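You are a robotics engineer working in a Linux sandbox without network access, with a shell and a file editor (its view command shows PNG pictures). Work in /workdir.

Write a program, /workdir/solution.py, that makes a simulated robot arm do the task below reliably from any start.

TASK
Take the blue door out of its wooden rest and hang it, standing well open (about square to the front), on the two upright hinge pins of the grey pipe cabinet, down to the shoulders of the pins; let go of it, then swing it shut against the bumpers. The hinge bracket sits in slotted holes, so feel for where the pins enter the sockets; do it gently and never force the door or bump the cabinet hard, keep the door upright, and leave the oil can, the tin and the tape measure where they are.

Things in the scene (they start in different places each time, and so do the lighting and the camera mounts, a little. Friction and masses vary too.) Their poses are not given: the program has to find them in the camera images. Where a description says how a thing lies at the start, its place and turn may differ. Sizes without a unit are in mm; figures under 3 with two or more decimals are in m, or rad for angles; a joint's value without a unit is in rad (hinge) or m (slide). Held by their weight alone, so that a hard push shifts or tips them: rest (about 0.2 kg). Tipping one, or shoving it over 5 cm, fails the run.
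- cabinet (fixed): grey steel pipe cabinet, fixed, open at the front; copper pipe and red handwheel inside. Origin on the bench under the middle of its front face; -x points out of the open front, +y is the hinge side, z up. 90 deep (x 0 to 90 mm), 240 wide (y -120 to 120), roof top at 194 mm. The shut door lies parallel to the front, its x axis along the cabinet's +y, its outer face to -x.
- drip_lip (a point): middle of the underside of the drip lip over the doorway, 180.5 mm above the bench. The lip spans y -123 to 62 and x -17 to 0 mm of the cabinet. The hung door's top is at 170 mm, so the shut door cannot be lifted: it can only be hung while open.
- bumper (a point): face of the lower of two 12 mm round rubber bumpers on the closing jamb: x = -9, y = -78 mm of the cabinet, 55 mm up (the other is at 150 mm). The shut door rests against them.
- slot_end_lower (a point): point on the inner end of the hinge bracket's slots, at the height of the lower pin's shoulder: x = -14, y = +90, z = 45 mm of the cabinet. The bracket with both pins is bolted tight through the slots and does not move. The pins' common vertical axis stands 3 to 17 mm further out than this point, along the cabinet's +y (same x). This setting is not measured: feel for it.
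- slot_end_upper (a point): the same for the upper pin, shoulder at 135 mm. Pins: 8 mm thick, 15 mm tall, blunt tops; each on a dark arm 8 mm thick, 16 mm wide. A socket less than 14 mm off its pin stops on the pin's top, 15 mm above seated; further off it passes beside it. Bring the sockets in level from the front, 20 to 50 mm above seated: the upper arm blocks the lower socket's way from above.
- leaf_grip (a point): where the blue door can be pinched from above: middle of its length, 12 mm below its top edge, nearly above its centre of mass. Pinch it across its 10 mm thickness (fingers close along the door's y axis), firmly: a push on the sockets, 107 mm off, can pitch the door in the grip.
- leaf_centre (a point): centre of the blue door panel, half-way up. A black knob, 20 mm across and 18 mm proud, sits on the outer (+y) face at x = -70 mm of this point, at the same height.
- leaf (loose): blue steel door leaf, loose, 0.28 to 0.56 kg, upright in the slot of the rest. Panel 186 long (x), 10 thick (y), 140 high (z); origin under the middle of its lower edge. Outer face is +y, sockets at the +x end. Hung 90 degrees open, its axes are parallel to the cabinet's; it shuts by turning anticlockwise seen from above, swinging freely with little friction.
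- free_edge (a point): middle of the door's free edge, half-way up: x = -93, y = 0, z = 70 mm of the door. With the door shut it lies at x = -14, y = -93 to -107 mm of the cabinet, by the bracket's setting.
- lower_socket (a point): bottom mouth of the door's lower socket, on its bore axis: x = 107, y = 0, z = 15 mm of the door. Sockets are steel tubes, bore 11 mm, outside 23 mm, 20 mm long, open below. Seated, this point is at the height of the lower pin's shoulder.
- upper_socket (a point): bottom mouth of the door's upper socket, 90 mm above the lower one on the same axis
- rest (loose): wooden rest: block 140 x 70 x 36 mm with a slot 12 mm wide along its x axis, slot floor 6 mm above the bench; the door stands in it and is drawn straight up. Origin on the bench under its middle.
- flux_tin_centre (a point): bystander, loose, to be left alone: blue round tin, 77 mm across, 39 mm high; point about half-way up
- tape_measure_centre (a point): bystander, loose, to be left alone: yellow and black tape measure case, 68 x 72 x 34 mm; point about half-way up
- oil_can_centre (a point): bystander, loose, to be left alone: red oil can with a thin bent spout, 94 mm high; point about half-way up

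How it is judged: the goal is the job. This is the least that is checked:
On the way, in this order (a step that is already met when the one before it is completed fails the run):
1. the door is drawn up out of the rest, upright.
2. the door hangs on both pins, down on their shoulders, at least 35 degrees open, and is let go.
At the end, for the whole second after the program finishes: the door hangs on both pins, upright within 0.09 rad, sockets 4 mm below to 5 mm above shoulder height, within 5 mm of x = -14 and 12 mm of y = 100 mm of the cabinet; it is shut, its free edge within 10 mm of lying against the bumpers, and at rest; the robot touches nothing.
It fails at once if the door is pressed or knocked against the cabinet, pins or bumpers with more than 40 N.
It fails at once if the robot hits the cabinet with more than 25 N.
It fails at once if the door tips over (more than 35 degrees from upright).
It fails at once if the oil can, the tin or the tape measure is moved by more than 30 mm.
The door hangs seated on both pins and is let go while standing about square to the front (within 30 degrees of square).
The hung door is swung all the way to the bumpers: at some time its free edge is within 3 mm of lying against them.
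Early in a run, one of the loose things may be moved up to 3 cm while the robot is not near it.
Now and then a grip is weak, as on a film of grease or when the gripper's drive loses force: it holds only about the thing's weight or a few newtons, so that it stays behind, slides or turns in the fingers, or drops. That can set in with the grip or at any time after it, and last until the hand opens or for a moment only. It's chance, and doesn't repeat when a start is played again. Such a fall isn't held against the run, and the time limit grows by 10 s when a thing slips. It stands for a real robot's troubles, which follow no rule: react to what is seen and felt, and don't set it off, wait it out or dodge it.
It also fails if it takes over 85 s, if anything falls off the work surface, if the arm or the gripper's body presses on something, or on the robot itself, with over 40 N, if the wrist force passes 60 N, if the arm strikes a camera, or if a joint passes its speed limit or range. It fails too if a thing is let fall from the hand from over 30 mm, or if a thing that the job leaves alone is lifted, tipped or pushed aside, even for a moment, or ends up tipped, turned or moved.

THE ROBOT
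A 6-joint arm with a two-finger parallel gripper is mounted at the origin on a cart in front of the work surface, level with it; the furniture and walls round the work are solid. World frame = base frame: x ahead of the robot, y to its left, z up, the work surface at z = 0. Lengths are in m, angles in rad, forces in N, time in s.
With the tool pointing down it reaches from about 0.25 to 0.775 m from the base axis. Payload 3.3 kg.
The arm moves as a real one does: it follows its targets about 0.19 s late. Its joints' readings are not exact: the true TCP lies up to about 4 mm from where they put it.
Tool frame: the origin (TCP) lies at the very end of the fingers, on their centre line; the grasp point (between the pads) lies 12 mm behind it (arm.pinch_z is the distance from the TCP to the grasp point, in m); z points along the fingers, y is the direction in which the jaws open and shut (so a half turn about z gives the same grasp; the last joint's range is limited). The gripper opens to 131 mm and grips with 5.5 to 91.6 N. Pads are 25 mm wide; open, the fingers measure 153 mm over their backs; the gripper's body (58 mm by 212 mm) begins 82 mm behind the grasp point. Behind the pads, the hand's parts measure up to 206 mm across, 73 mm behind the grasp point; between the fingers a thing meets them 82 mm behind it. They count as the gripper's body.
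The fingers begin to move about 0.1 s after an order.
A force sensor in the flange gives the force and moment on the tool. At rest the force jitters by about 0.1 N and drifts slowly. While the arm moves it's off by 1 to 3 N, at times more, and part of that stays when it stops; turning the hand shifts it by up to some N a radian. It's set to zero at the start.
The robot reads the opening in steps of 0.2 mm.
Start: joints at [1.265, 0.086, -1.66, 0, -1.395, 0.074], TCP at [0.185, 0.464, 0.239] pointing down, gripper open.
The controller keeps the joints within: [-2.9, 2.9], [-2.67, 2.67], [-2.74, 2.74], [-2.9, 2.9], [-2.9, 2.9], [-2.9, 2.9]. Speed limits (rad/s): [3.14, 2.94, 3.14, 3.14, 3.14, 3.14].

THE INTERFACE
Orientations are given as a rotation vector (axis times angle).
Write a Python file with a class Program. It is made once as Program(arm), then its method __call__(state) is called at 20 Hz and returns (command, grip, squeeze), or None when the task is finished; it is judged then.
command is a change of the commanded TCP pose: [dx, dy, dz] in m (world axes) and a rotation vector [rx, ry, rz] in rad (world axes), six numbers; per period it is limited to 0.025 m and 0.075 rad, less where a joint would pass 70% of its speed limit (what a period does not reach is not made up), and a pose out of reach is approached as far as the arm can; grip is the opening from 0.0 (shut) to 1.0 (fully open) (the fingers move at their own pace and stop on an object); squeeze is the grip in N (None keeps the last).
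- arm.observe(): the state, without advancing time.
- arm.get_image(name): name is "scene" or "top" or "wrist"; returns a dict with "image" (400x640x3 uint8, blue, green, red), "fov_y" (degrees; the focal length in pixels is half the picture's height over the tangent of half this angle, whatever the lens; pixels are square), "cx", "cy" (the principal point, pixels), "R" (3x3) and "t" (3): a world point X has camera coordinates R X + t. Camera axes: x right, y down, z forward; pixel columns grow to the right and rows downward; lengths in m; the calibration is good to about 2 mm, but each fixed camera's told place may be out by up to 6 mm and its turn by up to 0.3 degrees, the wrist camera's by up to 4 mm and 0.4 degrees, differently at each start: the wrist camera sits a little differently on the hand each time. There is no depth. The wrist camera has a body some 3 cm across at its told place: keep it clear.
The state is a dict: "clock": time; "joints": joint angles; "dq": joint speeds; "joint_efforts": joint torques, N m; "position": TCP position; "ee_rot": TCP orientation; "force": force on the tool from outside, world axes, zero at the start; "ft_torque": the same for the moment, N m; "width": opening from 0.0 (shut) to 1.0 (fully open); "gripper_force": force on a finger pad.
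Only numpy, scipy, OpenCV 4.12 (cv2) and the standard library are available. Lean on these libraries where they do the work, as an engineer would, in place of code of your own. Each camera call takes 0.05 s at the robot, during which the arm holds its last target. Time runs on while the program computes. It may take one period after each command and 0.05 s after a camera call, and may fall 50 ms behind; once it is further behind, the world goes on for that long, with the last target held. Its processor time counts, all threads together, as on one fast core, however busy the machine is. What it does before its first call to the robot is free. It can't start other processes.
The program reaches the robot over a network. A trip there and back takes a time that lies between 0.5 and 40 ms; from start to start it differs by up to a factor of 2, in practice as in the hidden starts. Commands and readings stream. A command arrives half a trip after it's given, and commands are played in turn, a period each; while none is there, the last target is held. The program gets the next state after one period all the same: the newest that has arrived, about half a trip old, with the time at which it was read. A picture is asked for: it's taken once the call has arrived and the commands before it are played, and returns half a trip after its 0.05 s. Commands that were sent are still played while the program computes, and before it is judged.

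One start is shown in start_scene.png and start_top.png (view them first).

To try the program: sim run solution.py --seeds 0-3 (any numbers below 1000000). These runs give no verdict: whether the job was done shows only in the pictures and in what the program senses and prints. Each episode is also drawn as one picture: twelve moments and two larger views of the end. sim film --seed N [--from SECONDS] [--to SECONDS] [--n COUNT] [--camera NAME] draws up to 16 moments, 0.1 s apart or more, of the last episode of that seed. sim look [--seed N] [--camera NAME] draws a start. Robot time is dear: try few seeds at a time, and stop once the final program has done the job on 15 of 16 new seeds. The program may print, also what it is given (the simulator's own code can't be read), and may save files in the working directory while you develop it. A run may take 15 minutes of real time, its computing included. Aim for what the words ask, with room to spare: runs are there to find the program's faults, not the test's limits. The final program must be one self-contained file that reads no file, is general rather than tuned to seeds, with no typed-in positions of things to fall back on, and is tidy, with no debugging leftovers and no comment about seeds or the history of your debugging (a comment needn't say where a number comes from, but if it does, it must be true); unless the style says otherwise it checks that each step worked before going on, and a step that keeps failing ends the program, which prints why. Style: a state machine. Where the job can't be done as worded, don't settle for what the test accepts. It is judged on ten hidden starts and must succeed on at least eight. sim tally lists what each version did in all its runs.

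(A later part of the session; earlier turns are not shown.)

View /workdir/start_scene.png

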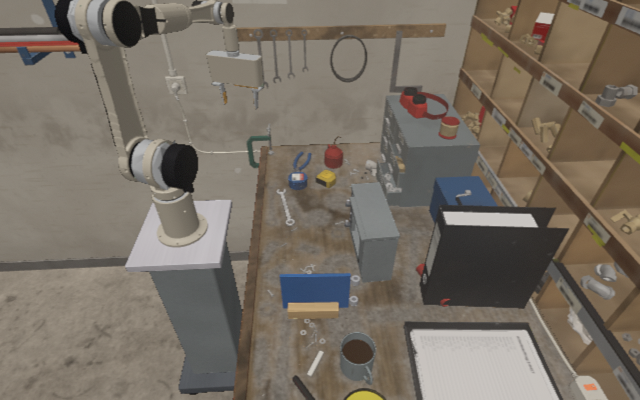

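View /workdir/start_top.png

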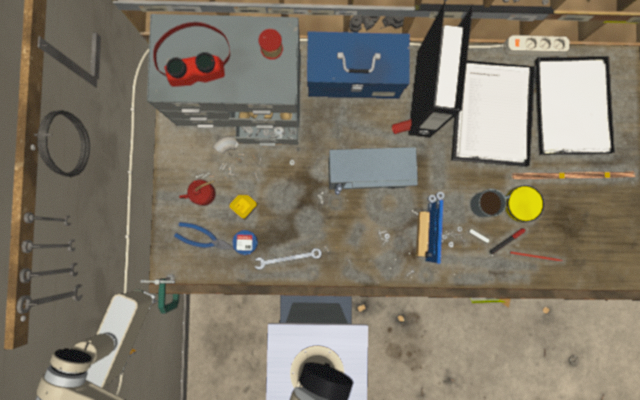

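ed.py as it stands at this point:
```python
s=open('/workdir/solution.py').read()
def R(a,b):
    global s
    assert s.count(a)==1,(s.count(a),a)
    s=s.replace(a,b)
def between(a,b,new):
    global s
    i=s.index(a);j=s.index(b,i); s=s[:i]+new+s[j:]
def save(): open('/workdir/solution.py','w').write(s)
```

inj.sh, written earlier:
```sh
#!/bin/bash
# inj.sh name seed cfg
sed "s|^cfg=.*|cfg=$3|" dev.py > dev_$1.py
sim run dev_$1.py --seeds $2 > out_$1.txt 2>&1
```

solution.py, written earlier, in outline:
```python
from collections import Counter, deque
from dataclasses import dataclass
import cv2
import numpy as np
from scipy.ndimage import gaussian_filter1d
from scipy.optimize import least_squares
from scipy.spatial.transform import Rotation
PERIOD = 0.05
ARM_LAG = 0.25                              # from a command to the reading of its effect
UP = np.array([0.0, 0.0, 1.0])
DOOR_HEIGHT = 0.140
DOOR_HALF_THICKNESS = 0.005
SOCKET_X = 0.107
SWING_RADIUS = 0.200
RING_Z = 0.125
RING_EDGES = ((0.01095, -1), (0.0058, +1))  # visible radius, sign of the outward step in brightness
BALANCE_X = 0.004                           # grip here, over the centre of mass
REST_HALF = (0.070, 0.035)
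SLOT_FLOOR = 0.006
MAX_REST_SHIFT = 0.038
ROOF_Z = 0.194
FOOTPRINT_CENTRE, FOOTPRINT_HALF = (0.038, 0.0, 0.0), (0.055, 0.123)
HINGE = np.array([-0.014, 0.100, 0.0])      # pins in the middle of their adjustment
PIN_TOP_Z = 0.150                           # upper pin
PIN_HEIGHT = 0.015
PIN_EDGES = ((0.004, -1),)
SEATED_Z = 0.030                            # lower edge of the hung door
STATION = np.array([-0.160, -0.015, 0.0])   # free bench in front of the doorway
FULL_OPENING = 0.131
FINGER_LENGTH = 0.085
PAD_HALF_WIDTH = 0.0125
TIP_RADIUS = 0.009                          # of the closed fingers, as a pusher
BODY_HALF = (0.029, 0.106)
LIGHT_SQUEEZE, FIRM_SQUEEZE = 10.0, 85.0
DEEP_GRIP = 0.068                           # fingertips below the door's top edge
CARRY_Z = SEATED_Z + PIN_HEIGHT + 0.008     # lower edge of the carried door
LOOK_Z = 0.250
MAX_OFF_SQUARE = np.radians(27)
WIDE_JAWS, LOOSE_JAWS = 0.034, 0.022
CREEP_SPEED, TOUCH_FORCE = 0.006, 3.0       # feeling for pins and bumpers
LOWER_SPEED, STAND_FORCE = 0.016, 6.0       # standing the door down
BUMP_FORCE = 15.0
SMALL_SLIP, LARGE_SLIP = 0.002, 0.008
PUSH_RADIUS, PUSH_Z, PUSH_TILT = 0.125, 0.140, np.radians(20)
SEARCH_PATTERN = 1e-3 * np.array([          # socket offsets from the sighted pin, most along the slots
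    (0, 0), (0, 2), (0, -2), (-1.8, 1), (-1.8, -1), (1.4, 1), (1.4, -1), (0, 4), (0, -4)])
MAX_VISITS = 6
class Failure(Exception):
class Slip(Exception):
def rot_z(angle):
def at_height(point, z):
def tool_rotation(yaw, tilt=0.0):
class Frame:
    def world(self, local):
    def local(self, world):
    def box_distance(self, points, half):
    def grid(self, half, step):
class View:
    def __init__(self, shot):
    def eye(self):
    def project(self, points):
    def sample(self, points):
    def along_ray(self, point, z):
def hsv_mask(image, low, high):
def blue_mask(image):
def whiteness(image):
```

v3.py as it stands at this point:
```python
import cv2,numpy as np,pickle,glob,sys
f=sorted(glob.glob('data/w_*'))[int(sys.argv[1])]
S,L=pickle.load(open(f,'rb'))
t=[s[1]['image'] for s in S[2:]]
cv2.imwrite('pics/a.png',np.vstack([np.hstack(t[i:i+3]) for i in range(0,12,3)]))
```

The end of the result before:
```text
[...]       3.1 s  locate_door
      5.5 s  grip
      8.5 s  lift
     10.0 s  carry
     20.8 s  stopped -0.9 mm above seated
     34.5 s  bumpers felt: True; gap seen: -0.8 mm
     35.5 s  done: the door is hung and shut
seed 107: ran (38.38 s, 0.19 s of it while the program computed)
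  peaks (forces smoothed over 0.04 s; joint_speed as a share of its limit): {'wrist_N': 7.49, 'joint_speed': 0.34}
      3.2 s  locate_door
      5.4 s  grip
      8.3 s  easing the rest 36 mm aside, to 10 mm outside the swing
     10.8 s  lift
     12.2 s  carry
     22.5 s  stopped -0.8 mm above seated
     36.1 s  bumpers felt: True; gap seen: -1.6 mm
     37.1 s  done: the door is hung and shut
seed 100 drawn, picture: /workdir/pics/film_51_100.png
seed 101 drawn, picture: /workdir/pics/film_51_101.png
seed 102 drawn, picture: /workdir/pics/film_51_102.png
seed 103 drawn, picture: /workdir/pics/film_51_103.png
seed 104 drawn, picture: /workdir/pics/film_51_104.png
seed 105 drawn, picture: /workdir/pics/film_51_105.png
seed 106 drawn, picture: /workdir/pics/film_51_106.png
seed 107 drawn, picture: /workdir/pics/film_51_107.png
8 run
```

```bash
cd /workdir; cat > ends.py <<'E'
import cv2,numpy as np,sys,glob,os
ims=[]
for s in range(int(sys.argv[1]),int(sys.argv[2])+1):
    f=max(glob.glob(f'pics/film_*_{s}.png'),key=os.path.getmtime);i=cv2.imread(f)[675:]
    ims.append(cv2.putText(np.hstack([i[:330,:600],cv2.resize(i[100:320,740:1100],(540,330))]),str(s),(10,320),0,1,(0,255,255),2))
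ims+=[0*ims[0]]*(len(ims)%2)
cv2.imwrite('pics/a.png',cv2.resize(np.vstack([np.hstack(ims[i:i+2]) for i in range(0,len(ims),2)]),None,fx=.85,fy=.85,interpolation=cv2.INTER_AREA))
E
python3 ends.py 100 107; sim film --seed 105 --from 12 --to 30 --n 12 --camera wrist; sim film --seed 107 --from 8 --to 35 --n 8 --camera top
```

View /workdir/pics/a.png

View /workdir/pics/part_3_105.png

```text
picture: /workdir/pics/part_3_105.png
picture: /workdir/pics/part_4_107.png
```

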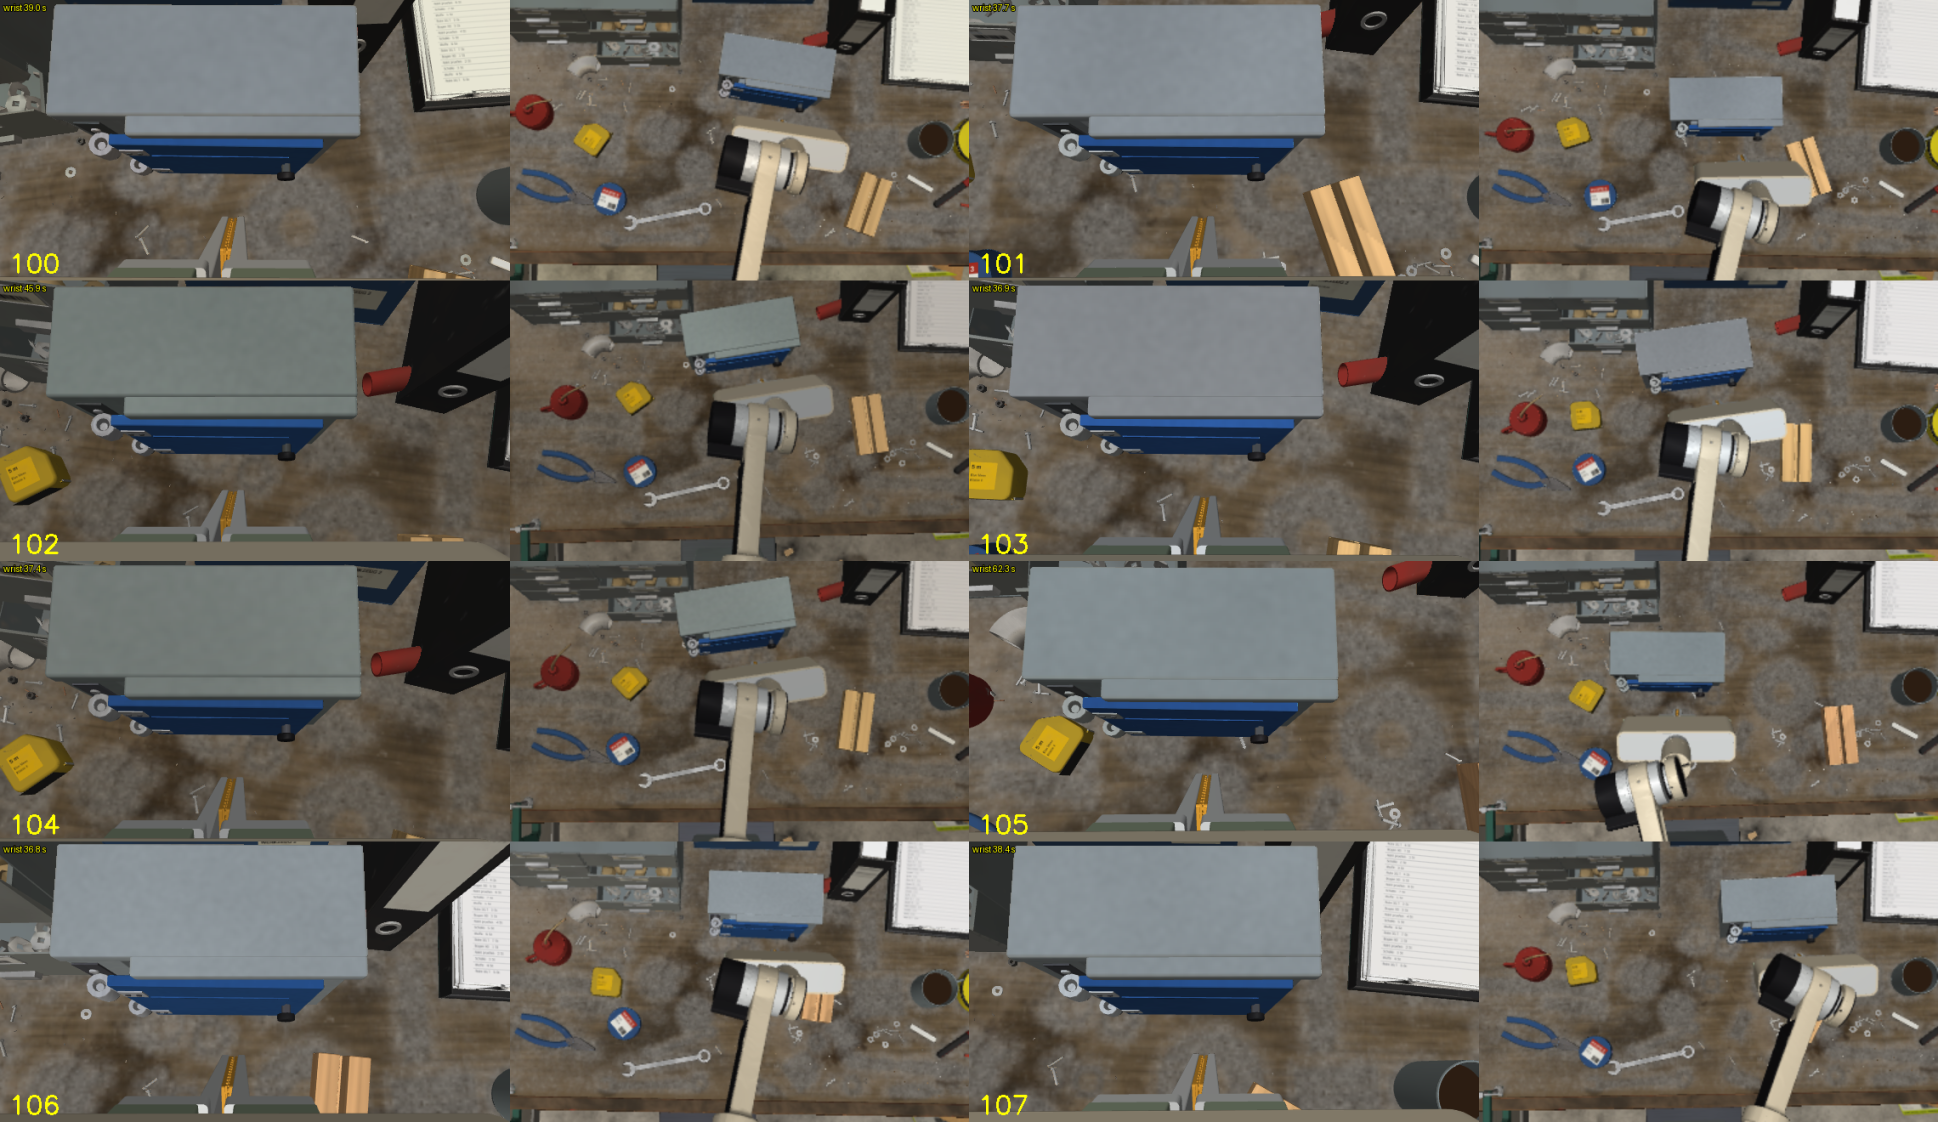

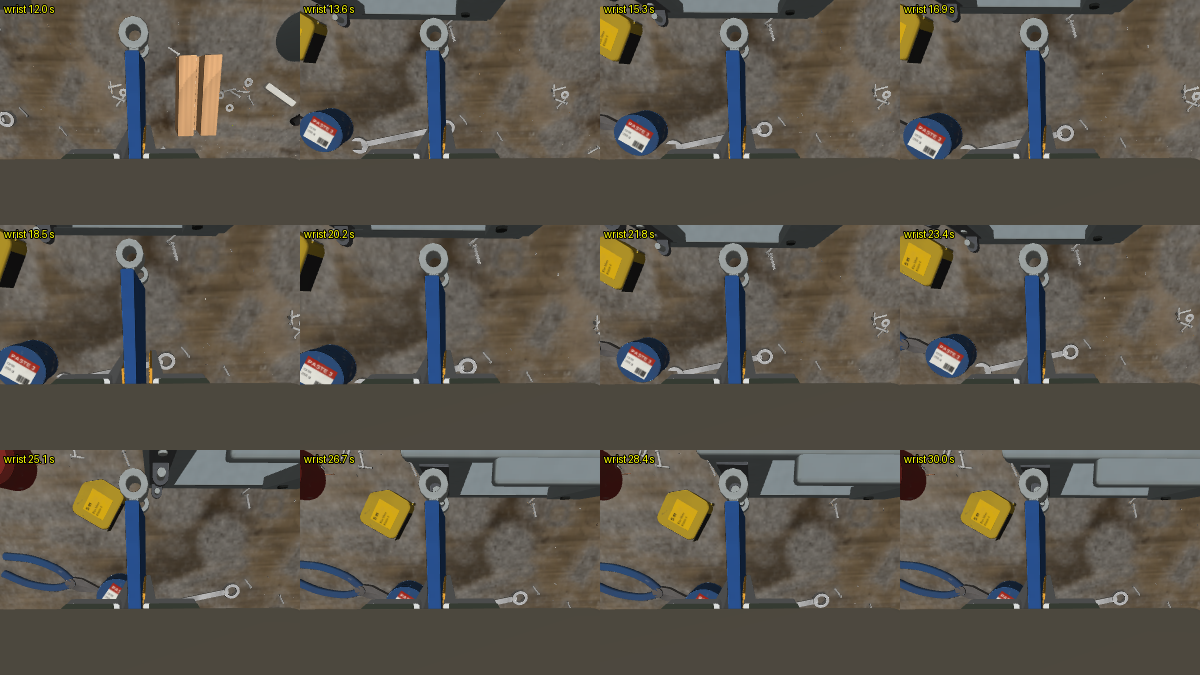

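```bash
cd /workdir; python3 - <<'E'
from ed import *
R("STATION = np.array([-0.160, -0.015, 0.0])   # free bench in front of the doorway\n","STATION_X = -0.160                          # the door pauses here, in front of the doorway,\nSTATION_YS = np.arange(-0.015, -0.080, -0.010)  # at one of these\n")
R("        self.door_in_rest = True\n","        self.top = None                     # top picture, with the arm out of the way\n        self.door_in_rest = True\n")
R("""        top = View(self.arm.get_image("top"))
        self.door = rough_door(top, View""","""        self.top = View(self.arm.get_image("top"))
        self.door = rough_door(self.top, View""")
R("rough_cabinet(top)\n        if self.cabinet","rough_cabinet(self.top)\n        if self.cabinet")
R("    def hanging_angle(",'''    def station(self):
        """A place in front of the doorway where the door could stand flat: off the rest and off bright tools."""
        def clutter(place):
            ground = Frame(place, self.cabinet.yaw).grid((0.105, 0.016), 0.002)
            shade = whiteness(self.top.sample(ground))
            on_rest = self.rest.box_distance(ground, REST_HALF).min() == 0.0
            return on_rest, np.sum(shade > 1.5 * np.median(shade)) // 10

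        return min((self.cabinet.world([STATION_X, y, 0.0]) for y in STATION_YS), key=clutter)

    def hanging_angle(''')
R("(self.cabinet.world(STATION) - door.origin)","(self.station() - door.origin)")
R("at_height(self.cabinet.world(STATION), self.target[2])","at_height(self.station(), self.target[2])")
R("here[0] > STATION[0]","here[0] > STATION_X")
R("[STATION[0], here[1]","[STATION_X, here[1]")
save()
E
cat > t8.py <<'E'
import solution as S,numpy as np,cv2,glob,pickle
ims=[]
for f in sorted(glob.glob('data/p_*')):
    d=pickle.load(open(f,'rb'));p=S.Program.__new__(S.Program);p.top=S.View(d['top']);p.cabinet=S.rough_cabinet(p.top);p.rest=S.rough_door(p.top,S.View(d['scene']))
    s=p.station();print(round(p.cabinet.local(s)[1]*1e3),end=' ')
    im=p.top.image.copy();a,b=p.top.project(S.Frame(s,p.cabinet.yaw).world([[-.097,0,0],[.09,0,0]])).astype(int);cv2.line(im,tuple(a),tuple(b),(0,0,255),1)
    ims.append(cv2.resize(im[130:290,250:450],None,fx=1.5,fy=1.5))
cv2.imwrite('pics/b.png',np.vstack([np.hstack(ims[i:i+6]) for i in range(0,24,6)]))
E
python3 t8.py
./inj.sh a 105 '{"v":2}' & ./inj.sh b 102 '{"v":2}' & wait; cut -c1-110 out_a.txt | awk '/ring/{n++; if(n%2)next}1';  cut -c1-110 out_b.txt | awk '/ring/{n++; if(n%2)next}1'
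```

View /workdir/pics/b.png

```text
-15 -15 -15 -25 -45 -15 -15 -15 -55 -15 -15 -15 -65 -15 -15 -15 -15 -35 -15 -15 -15 -25 -45 -15 seed 105: ran (38.69 s, 0.22 s of it while the program computed)
  peaks (forces smoothed over 0.04 s; joint_speed as a share of its limit): {'wrist_N': 12.31, 'joint_speed': 
  printed:
    /workdir/data/r_1799223667.85_2363.pkl
      0.0 s  calibrate
      0.1 s  survey
      0.1 s  locate_hinge
      2.7 s  locate_door
          door (array([ 436.3, -349.9,    4.9]), np.float64(2.3))
      6.1 s  grip
          door (array([ 436.5, -351.6,    6.1]), np.float64(3.1))
      8.9 s  clear_swing
      8.9 s  lift
          ring 9.1 (array([103.4,   0.6,  51.5]), array([-0. , -0. ,  0.1]))
          ring 9.6 (array([103.4,   0.7,  51.5]), array([ 0.,  0., -0.]))
          ring 10.1 (array([103.4,   0.7,  51.4]), array([ 0.,  0., -0.]))
     10.4 s  carry
          ring 10.6 (array([103.5,   0.7,  51.4]), array([ 0. ,  0. , -0.1]))
          ring 11.3 (array([103.5,   0.7,  51.2]), array([ 0.1,  0. , -0.3]))
          ring 11.8 (array([103.4,   0.7,  51.4]), array([-0. ,  0. , -0.1]))
          ring 12.3 (array([103.4,   0.7,  51.2]), array([ 0. ,  0. , -0.2]))
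          ring 12.8 (array([103.4,   0.7,  51.5]), array([ 0.,  0., -0.]))
          ring 13.3 (array([103.4,   0.7,  51.5]), array([-0.,  0.,  0.]))
          ring 14.0 (array([103.3,   0.6,  51.7]), array([-0.1, -0. ,  0.2]))
     14.0 s  hanging 1 degrees off square, past a bystander
     14.0 s  offer_up
          ring 14.5 (array([103.3,   0.6,  51.7]), array([-0.1,  0. ,  0.2]))
          ring 15.0 (array([103.5,   0.7,  51.3]), array([ 0.1,  0. , -0.2]))
          ring 15.6 (array([103.4,   0.7,  51.4]), array([-0. ,  0. , -0.1]))
          ring 16.1 (array([103.4,   0.7,  51.4]), array([-0. ,  0. , -0.1]))
          ring 16.6 (array([103.3,   0.6,  51.9]), array([-0.1, -0. ,  0.4]))
          pin change [ 0.9 -0.1 -0.9] bias -0.9 held [103.4   0.6  51.5] shift 0.0043
     17.1 s  feel_for_pins
          ring 17.4 (array([103.3,   0.6,  51.7]), array([-0.1, -0. ,  0.2]))
          ring 17.9 (array([103.4,   0.7,  51.3]), array([ 0. ,  0. , -0.2]))
          ring 18.6 (array([103.2,   0.5,  52. ]), array([-0.2, -0.1,  0.5]))
     21.0 s  seat
     23.3 s  stopped -0.9 mm above seated
          ring 23.3 (array([103.2,   0.6,  52.1]), array([-0.2, -0.1,  0.6]))
     23.3 s  let_go
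          door (array([449.5, 158.7,  30.2]), np.float64(0.1))
     25.3 s  swing_shut
     32.3 s  press_home
     36.4 s  bumpers felt: True; gap seen: 1.6 mm
     37.4 s  done: the door is hung and shut
seed 105 drawn, picture: /workdir/pics/film_53_105.png
1 run
seed 102: ran (36.98 s, 0.16 s of it while the program computed)
  peaks (forces smoothed over 0.04 s; joint_speed as a share of its limit): {'wrist_N': 6.02, 'joint_speed': 0
  printed:
    /workdir/data/r_1799223667.71_2359.pkl
      0.0 s  calibrate
      0.1 s  survey
      0.1 s  locate_hinge
      2.9 s  locate_door
          door (array([ 499.3, -341. ,    3.2]), np.float64(4.7))
      5.7 s  grip
          door (array([ 499.8, -342.9,    3.4]), np.float64(5.7))
      8.6 s  clear_swing
      8.6 s  lift
          ring 8.8 (array([103.7,   0.6,  47.7]), array([-0. , -0. ,  0.1]))
          ring 9.3 (array([103.7,   0.6,  47.6]), array([ 0. ,  0. , -0.1]))
          ring 9.8 (array([103.7,   0.6,  47.7]), array([-0. , -0. ,  0.1]))
     10.1 s  carry
          ring 10.3 (array([103.7,   0.6,  47.8]), array([-0. , -0. ,  0.1]))
          ring 10.8 (array([103.7,   0.6,  47.6]), array([ 0. , -0. , -0.1]))
          ring 11.3 (array([103.7,   0.6,  47.4]), array([ 0. ,  0. , -0.3]))
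          ring 11.8 (array([103.7,   0.6,  47.4]), array([ 0. ,  0. , -0.2]))
          ring 12.6 (array([103.7,   0.6,  47.5]), array([ 0. , -0. , -0.1]))
     12.6 s  offer_up
          ring 12.9 (array([103.7,   0.6,  47.5]), array([ 0. , -0. , -0.2]))
          ring 13.4 (array([103.7,   0.6,  47.4]), array([-0. ,  0. , -0.2]))
          ring 13.9 (array([103.7,   0.6,  47.7]), array([-0., -0.,  0.]))
          ring 14.6 (array([103.7,   0.6,  47.7]), array([ 0., -0.,  0.]))
          pin change [ 0.9  0.1 -4.8] bias -4.8 held [103.7   0.6  47.6] shift 0.0005
     15.1 s  feel_for_pins
          ring 15.4 (array([103.7,   0.6,  47.7]), array([-0. , -0.1,  0.1]))
          ring 15.9 (array([103.7,   0.6,  47.5]), array([-0. ,  0. , -0.1]))
          ring 16.7 (array([103.5,   0.5,  48.1]), array([-0.2, -0.1,  0.4]))
     19.0 s  seat
     21.4 s  stopped -1.0 mm above seated
          ring 21.4 (array([103.4,   0.5,  48.4]), array([-0.3, -0.1,  0.8]))
     21.4 s  let_go
          door (array([535. ,  42.7,  30.5]), np.float64(7.4))
     23.4 s  swing_shut
     30.5 s  press_home
     34.7 s  bumpers felt: True; gap seen: -0.8 mm
     35.7 s  done: the door is hung and shut
seed 102 drawn, picture: /workdir/pics/film_52_102.png
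1 run
```

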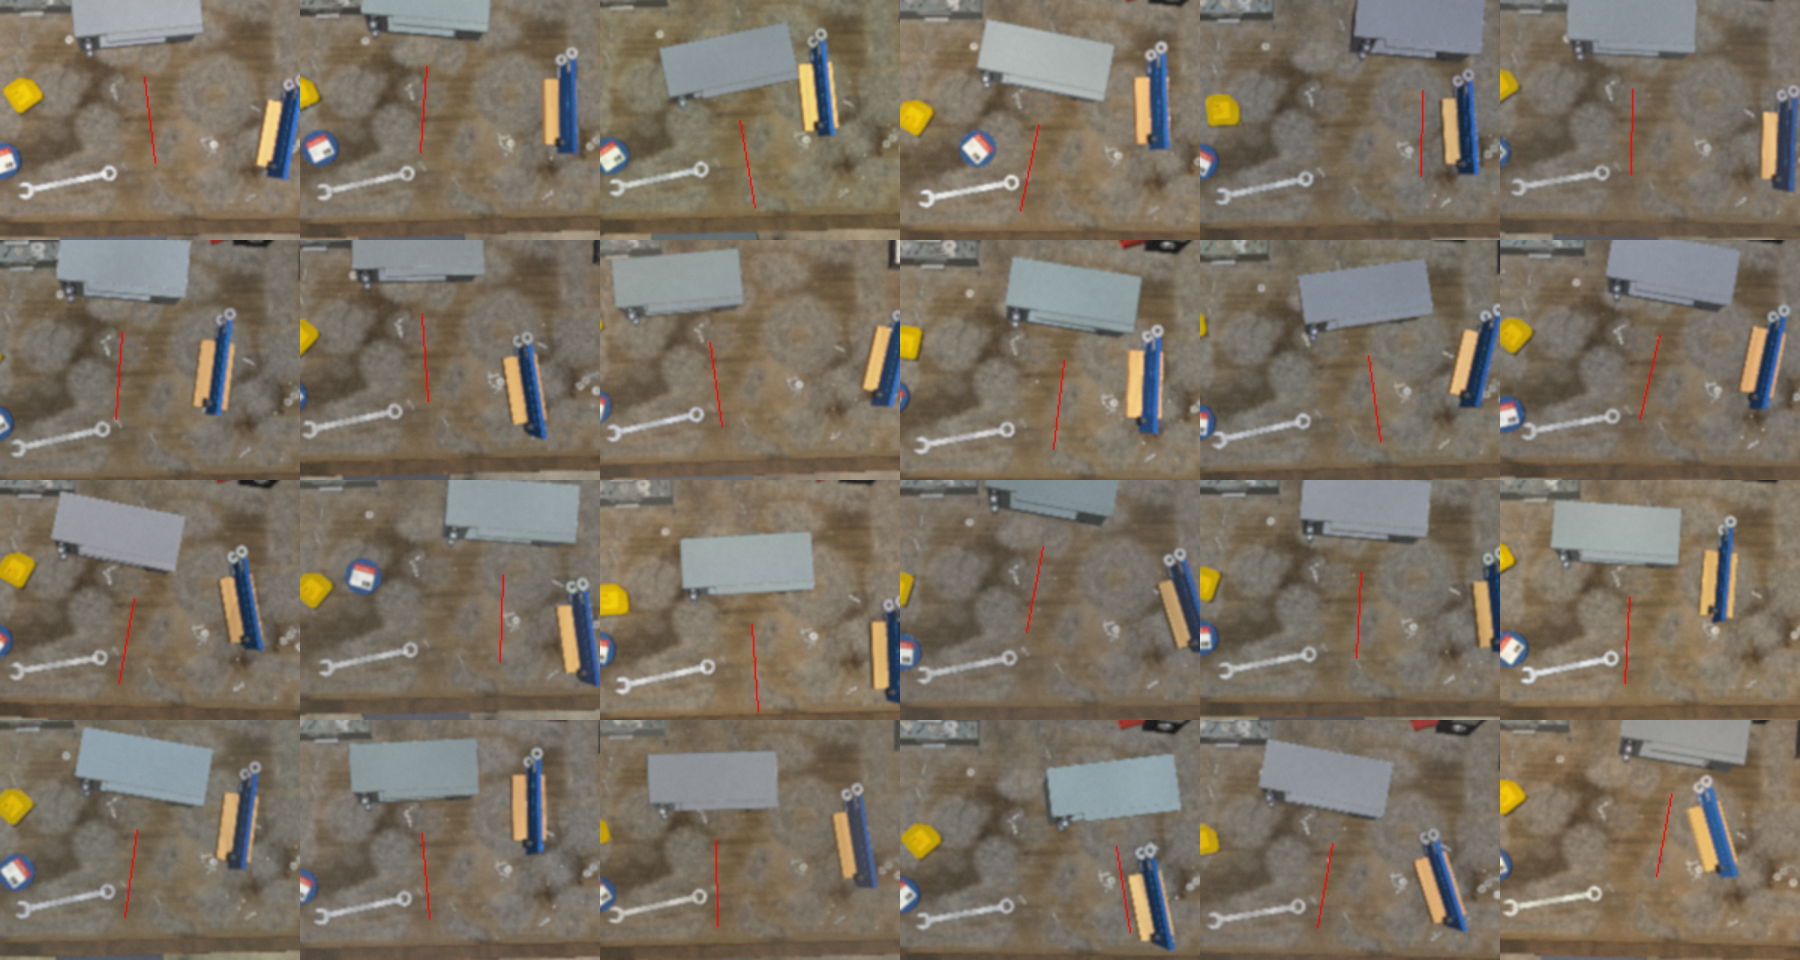

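```bash
cd /workdir; python3 - <<'E'
from ed import *
R("STATION_X = -0.160                          # the door pauses here, in front of the doorway,\nSTATION_YS = np.arange(-0.015, -0.080, -0.010)  # at one of these\n","STATION_X = -0.160                          # the carried door pauses in front of the doorway\nSTATION_YS = np.arange(-0.015, -0.080, -0.010)\n")
R("    def is_hung(self, ring):\n",'    def is_hung(self, ring):\n        """True if a ring seen at this place is over the pin and down at seated height."""\n')
R('''"""Of the held door, going by the arm's position."""''','''"""How far the held door is above seated, going by the arm's position."""''')
R("bystander that is taller than the door's gap","bystander that the door would not clear")
save()
E
awk 'length>120' solution.py; md5sum solution.py
cat > go.sh <<'E'
sim run solution.py --seeds $1 | grep -vE ' s  (calibrate|survey|locate_hinge|locate_door|swing_shut|press_home|offer_up|clear_swing|feel_for_pins|seat|let_go)$|printed|drawn'
E
bash go.sh 200-207; python3 ends.py 200 207
```

View /workdir/pics/a.png

```text
06c99de57771323b5a3c555ef53bea7e  solution.py
seed 200: ran (37.51 s, 0.22 s of it while the program computed)
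  peaks (forces smoothed over 0.04 s; joint_speed as a share of its limit): {'wrist_N': 6.94, 'joint_speed': 0.34}
      5.8 s  grip
      8.8 s  lift
     10.4 s  carry
     21.8 s  stopped -1.0 mm above seated
     35.2 s  bumpers felt: True; gap seen: -0.8 mm
     36.2 s  done: the door is hung and shut
seed 201: ran (36.46 s, 0.22 s of it while the program computed)
  peaks (forces smoothed over 0.04 s; joint_speed as a share of its limit): {'wrist_N': 7.94, 'joint_speed': 0.31}
      5.5 s  grip
      8.3 s  lift
      9.9 s  carry
     20.3 s  stopped -0.6 mm above seated
     34.1 s  bumpers felt: True; gap seen: -2.4 mm
     35.2 s  done: the door is hung and shut
seed 202: ran (38.88 s, 0.22 s of it while the program computed)
  peaks (forces smoothed over 0.04 s; joint_speed as a share of its limit): {'wrist_N': 9.37, 'joint_speed': 0.32}
      5.9 s  grip
      8.8 s  lift
     10.3 s  carry
     22.5 s  stopped -1.0 mm above seated
     36.5 s  bumpers felt: True; gap seen: -0.8 mm
     37.6 s  done: the door is hung and shut
seed 203: ran (38.76 s, 0.22 s of it while the program computed)
  peaks (forces smoothed over 0.04 s; joint_speed as a share of its limit): {'wrist_N': 7.17, 'joint_speed': 0.35}
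      5.8 s  grip
      8.6 s  lift
     10.1 s  carry
     22.5 s  stopped -3.6 mm above seated
     36.5 s  bumpers felt: True; gap seen: -2.4 mm
     37.5 s  done: the door is hung and shut
seed 204: ran (38.18 s, 0.2 s of it while the program computed)
  peaks (forces smoothed over 0.04 s; joint_speed as a share of its limit): {'wrist_N': 9.39, 'joint_speed': 0.43}
      5.7 s  grip
      8.6 s  lift
     10.1 s  carry
     22.4 s  stopped -1.1 mm above seated
     35.9 s  bumpers felt: True; gap seen: 0.8 mm
     36.9 s  done: the door is hung and shut
seed 205: ran (38.65 s, 0.23 s of it while the program computed)
  peaks (forces smoothed over 0.04 s; joint_speed as a share of its limit): {'wrist_N': 8.93, 'joint_speed': 0.35}
      5.7 s  grip
      8.7 s  lift
     10.2 s  carry
     23.2 s  stopped -1.2 mm above seated
     36.3 s  bumpers felt: True; gap seen: -0.0 mm
     37.4 s  done: the door is hung and shut
seed 206: ran (37.96 s, 0.27 s of it while the program computed)
  peaks (forces smoothed over 0.04 s; joint_speed as a share of its limit): {'wrist_N': 8.25, 'joint_speed': 0.31}
      5.7 s  grip
      8.7 s  lift
     10.2 s  carry
     22.4 s  stopped -1.1 mm above seated
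     35.6 s  bumpers felt: True; gap seen: 0.8 mm
     36.7 s  done: the door is hung and shut
seed 207: ran (37.82 s, 0.23 s of it while the program computed)
  peaks (forces smoothed over 0.04 s; joint_speed as a share of its limit): {'wrist_N': 7.81, 'joint_speed': 0.33}
      5.6 s  grip
      8.5 s  lift
     10.0 s  carry
     22.3 s  stopped -1.3 mm above seated
     35.5 s  bumpers felt: True; gap seen: -1.6 mm
     36.5 s  done: the door is hung and shut
8 run
```

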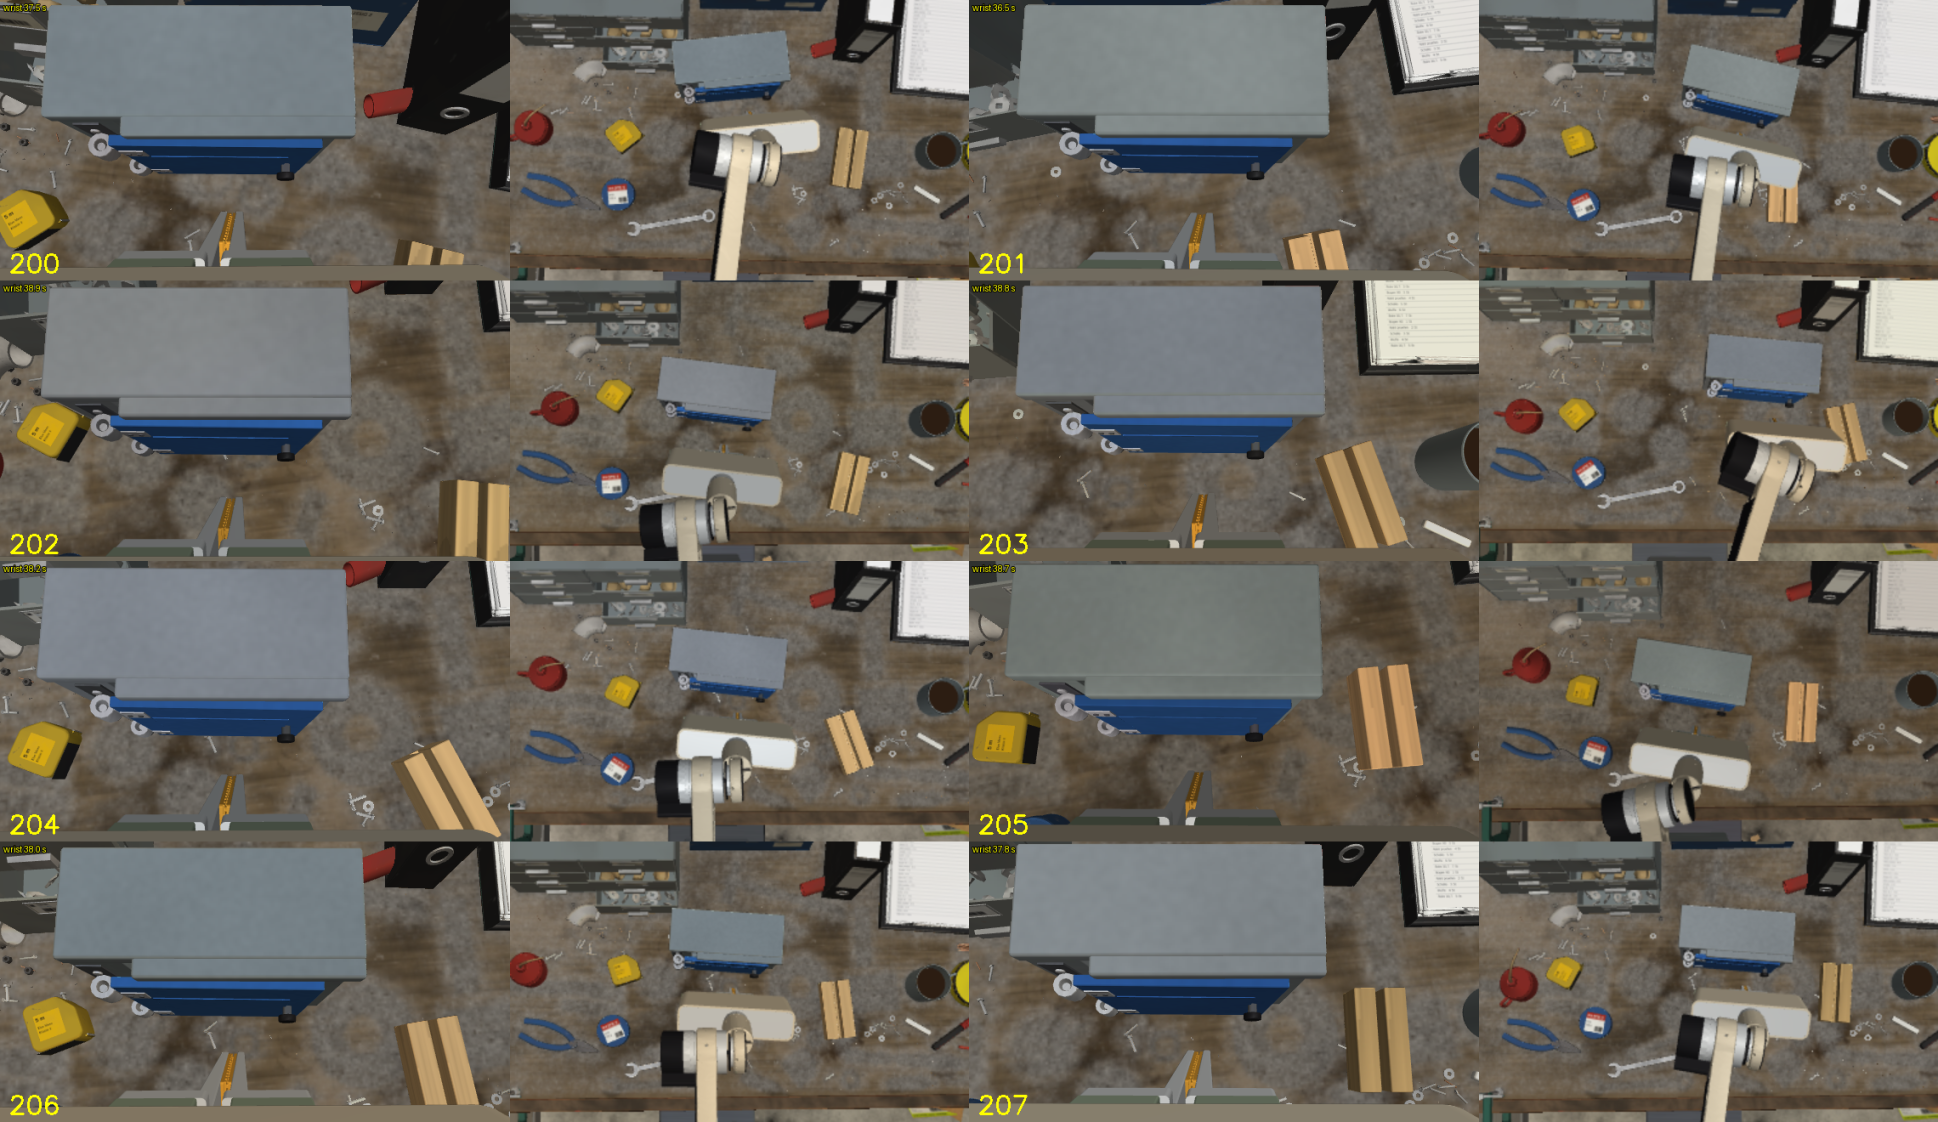

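```bash
cd /workdir; bash go.sh 208-215; python3 ends.py 208 215
```

View /workdir/pics/a.png

```text
seed 208: ran (38.23 s, 0.2 s of it while the program computed)
  peaks (forces smoothed over 0.04 s; joint_speed as a share of its limit): {'wrist_N': 7.63, 'joint_speed': 0.29}
      5.6 s  grip
      8.5 s  lift
     10.1 s  carry
     22.3 s  stopped -0.8 mm above seated
     35.8 s  bumpers felt: True; gap seen: 0.8 mm
     36.9 s  done: the door is hung and shut
seed 209: ran (36.22 s, 0.16 s of it while the program computed)
  peaks (forces smoothed over 0.04 s; joint_speed as a share of its limit): {'wrist_N': 7.67, 'joint_speed': 0.35}
      5.4 s  grip
      8.3 s  lift
      9.8 s  carry
     20.3 s  stopped -0.7 mm above seated
     33.9 s  bumpers felt: True; gap seen: 0.8 mm
     34.9 s  done: the door is hung and shut
seed 210: ran (39.68 s, 0.24 s of it while the program computed)
  peaks (forces smoothed over 0.04 s; joint_speed as a share of its limit): {'wrist_N': 11.61, 'joint_speed': 0.31}
      6.0 s  grip
      9.0 s  lift
     10.5 s  carry
     23.5 s  stopped -1.2 mm above seated
     37.3 s  bumpers felt: True; gap seen: 0.8 mm
     38.4 s  done: the door is hung and shut
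seed 211: ran (36.99 s, 0.13 s of it while the program computed)
  peaks (forces smoothed over 0.04 s; joint_speed as a share of its limit): {'wrist_N': 9.93, 'joint_speed': 0.36}
      5.5 s  grip
      8.1 s  lift
      9.6 s  carry
     21.4 s  stopped -1.4 mm above seated
     34.6 s  bumpers felt: True; gap seen: -2.4 mm
     35.7 s  done: the door is hung and shut
seed 212: ran (38.06 s, 0.2 s of it while the program computed)
  peaks (forces smoothed over 0.04 s; joint_speed as a share of its limit): {'wrist_N': 6.98, 'joint_speed': 0.36}
      5.7 s  grip
      8.7 s  lift
     10.2 s  carry
     21.3 s  stopped -1.3 mm above seated
     35.7 s  bumpers felt: True; gap seen: -0.8 mm
     36.8 s  done: the door is hung and shut
seed 213: ran (44.13 s, 0.26 s of it while the program computed)
  peaks (forces smoothed over 0.04 s; joint_speed as a share of its limit): {'wrist_N': 8.16, 'joint_speed': 0.3}
      5.8 s  grip
      8.4 s  lift
      9.2 s  catch_slip
      9.7 s  put_down
     12.3 s  grip
     14.3 s  lift
     15.8 s  carry
     28.1 s  stopped -1.4 mm above seated
     41.8 s  bumpers felt: True; gap seen: -1.6 mm
     42.8 s  done: the door is hung and shut
seed 214: ran (37.38 s, 0.23 s of it while the program computed)
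  peaks (forces smoothed over 0.04 s; joint_speed as a share of its limit): {'wrist_N': 11.44, 'joint_speed': 0.37}
      5.3 s  grip
      8.2 s  lift
      9.8 s  carry
     21.6 s  stopped -3.6 mm above seated
     35.0 s  bumpers felt: True; gap seen: -0.8 mm
     36.1 s  done: the door is hung and shut
seed 215: ran (36.93 s, 0.18 s of it while the program computed)
  peaks (forces smoothed over 0.04 s; joint_speed as a share of its limit): {'wrist_N': 6.56, 'joint_speed': 0.33}
      5.7 s  grip
      8.6 s  lift
     10.1 s  carry
     21.2 s  stopped -0.7 mm above seated
     34.6 s  bumpers felt: True; gap seen: -0.8 mm
     35.6 s  done: the door is hung and shut
8 run
```

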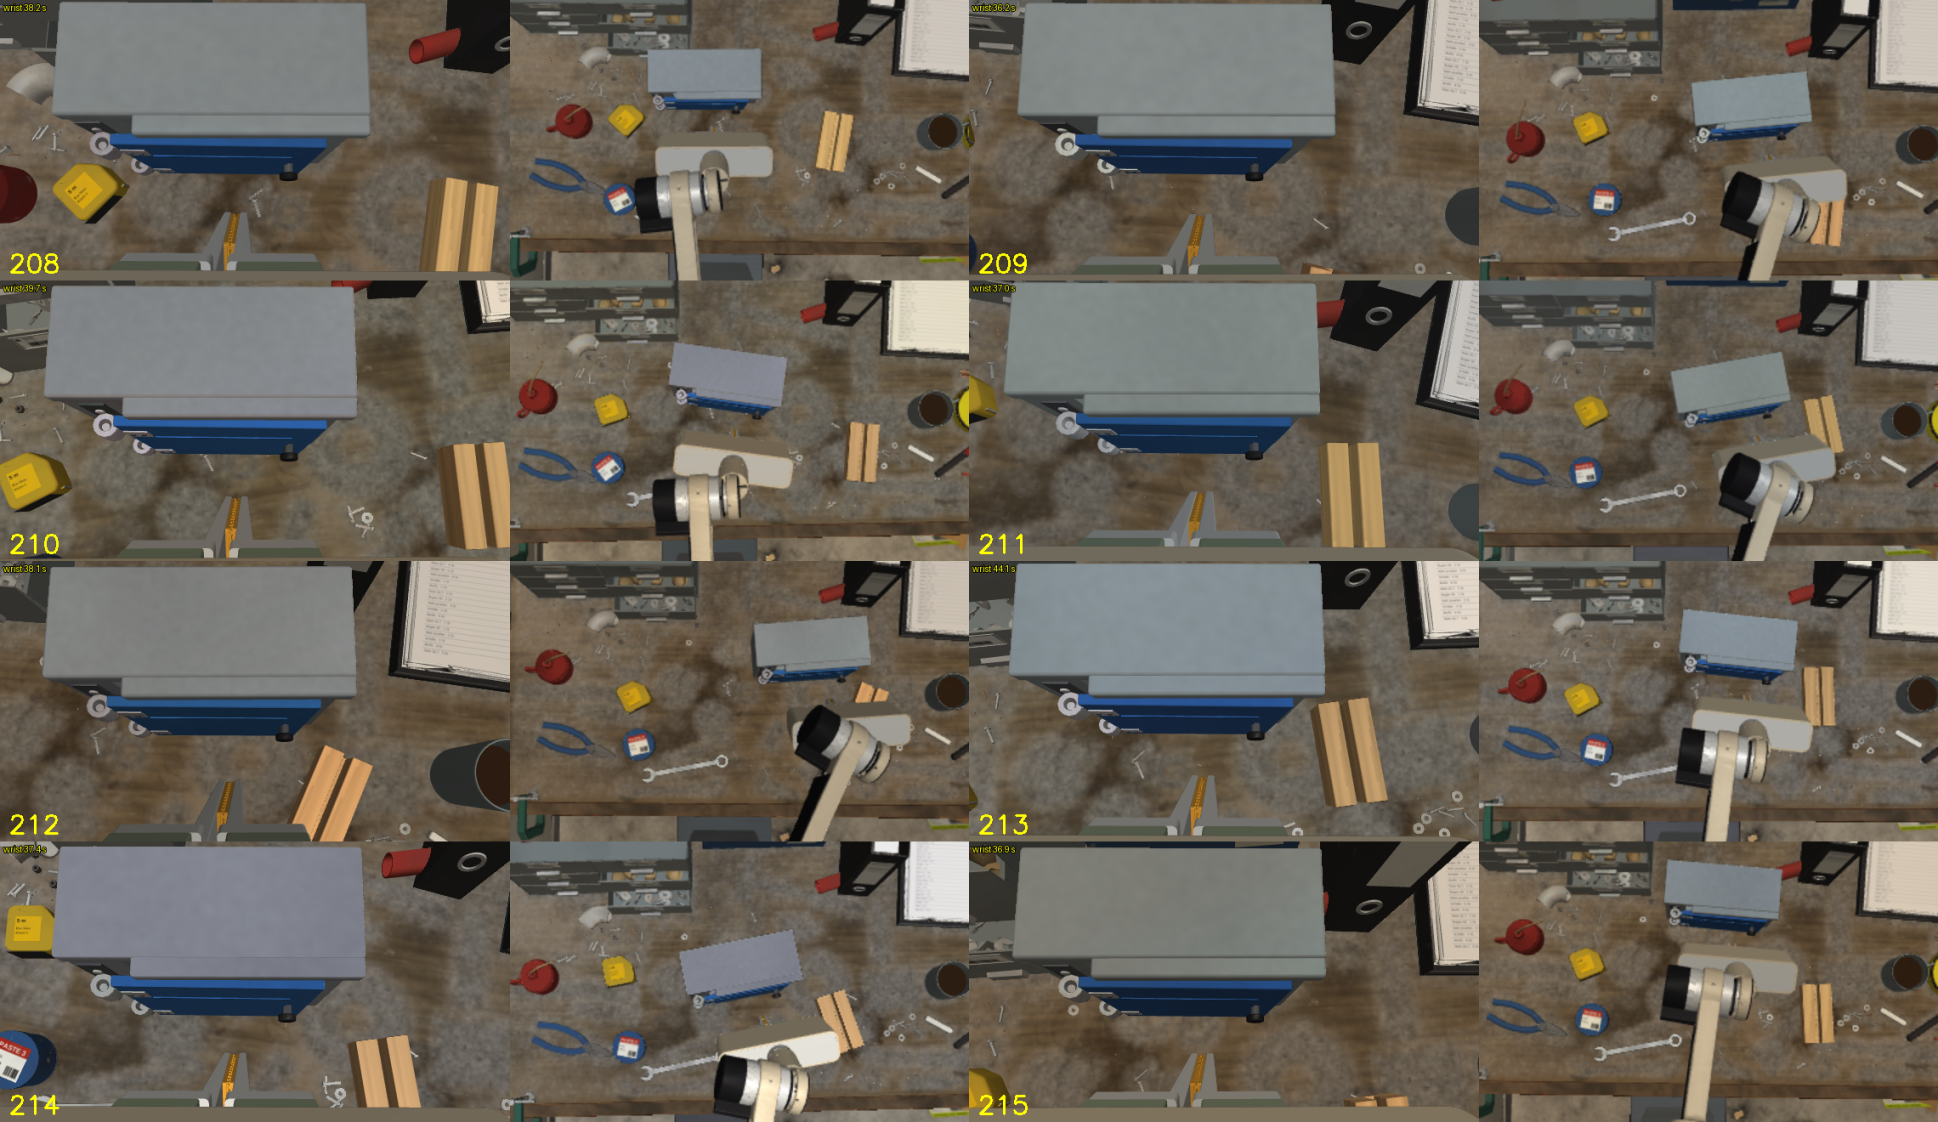

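```bash
cd /workdir; md5sum solution.py; grep -nE 'open\(|pickle|seed' solution.py; sim tally | tail -25; mkdir -p dev; mv base.py probe*.py t[0-9].py v[0-9].py dev*.py rd.py ed.py ends.py inj.sh go.sh out_* cfg.json dev/; rm -rf data __pycache__; ls
```

```text
06c99de57771323b5a3c555ef53bea7e  solution.py
versions 1-2: 24 runs
version 3, probe2.py: 2 runs, on seeds 0-1; peak wrist force 61 N, highest fall 0 mm, largest shift of a thing to be left alone 0 mm
version 4, dev.py: 2 runs, on seeds 2-3; peak wrist force 61 N, highest fall 0 mm, largest shift of a thing to be left alone 0 mm
version 5, dev.py: 1 runs, on seeds 2; peak wrist force 19 N, highest fall 0 mm, largest shift of a thing to be left alone 0 mm
version 6, dev.py: 6 runs, on seeds 0-5; peak wrist force 11 N, highest fall 1 mm, largest shift of a thing to be left alone 0 mm
version 7, dev_a.py: 3 runs, on seeds 0-1; peak wrist force 50 N, highest fall 6 mm, largest shift of a thing to be left alone 0 mm
version 8, dev_c.py: 2 runs, on seeds 7; peak wrist force 24 N, highest fall 9 mm, largest shift of a thing to be left alone 0 mm
version 9, dev_a.py: 1 runs, on seeds 4; peak wrist force 7 N, highest fall 0 mm, largest shift of a thing to be left alone 0 mm
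version 10, dev_b.py: 1 runs, on seeds 6; peak wrist force 14 N, highest fall 41 mm, largest shift of a thing to be left alone 0 mm
version 11, dev_b.py: 1 runs, on seeds 8; peak wrist force 8 N, highest fall 3 mm, largest shift of a thing to be left alone 0 mm
version 12, solution.py: 8 runs, on seeds 100-107; peak wrist force 22 N, highest fall 2 mm, largest shift of a thing to be left alone 0 mm
version 13, dev_a.py: 2 runs, on seeds 102,105; peak wrist force 12 N, highest fall 0 mm, largest shift of a thing to be left alone 0 mm
version 14, solution.py as it stands: 16 runs, on seeds 200-215; peak wrist force 12 N, highest fall 1 mm, largest shift of a thing to be left alone 0 mm
dev
pics
solution.py
start_scene.png
start_top.png
```

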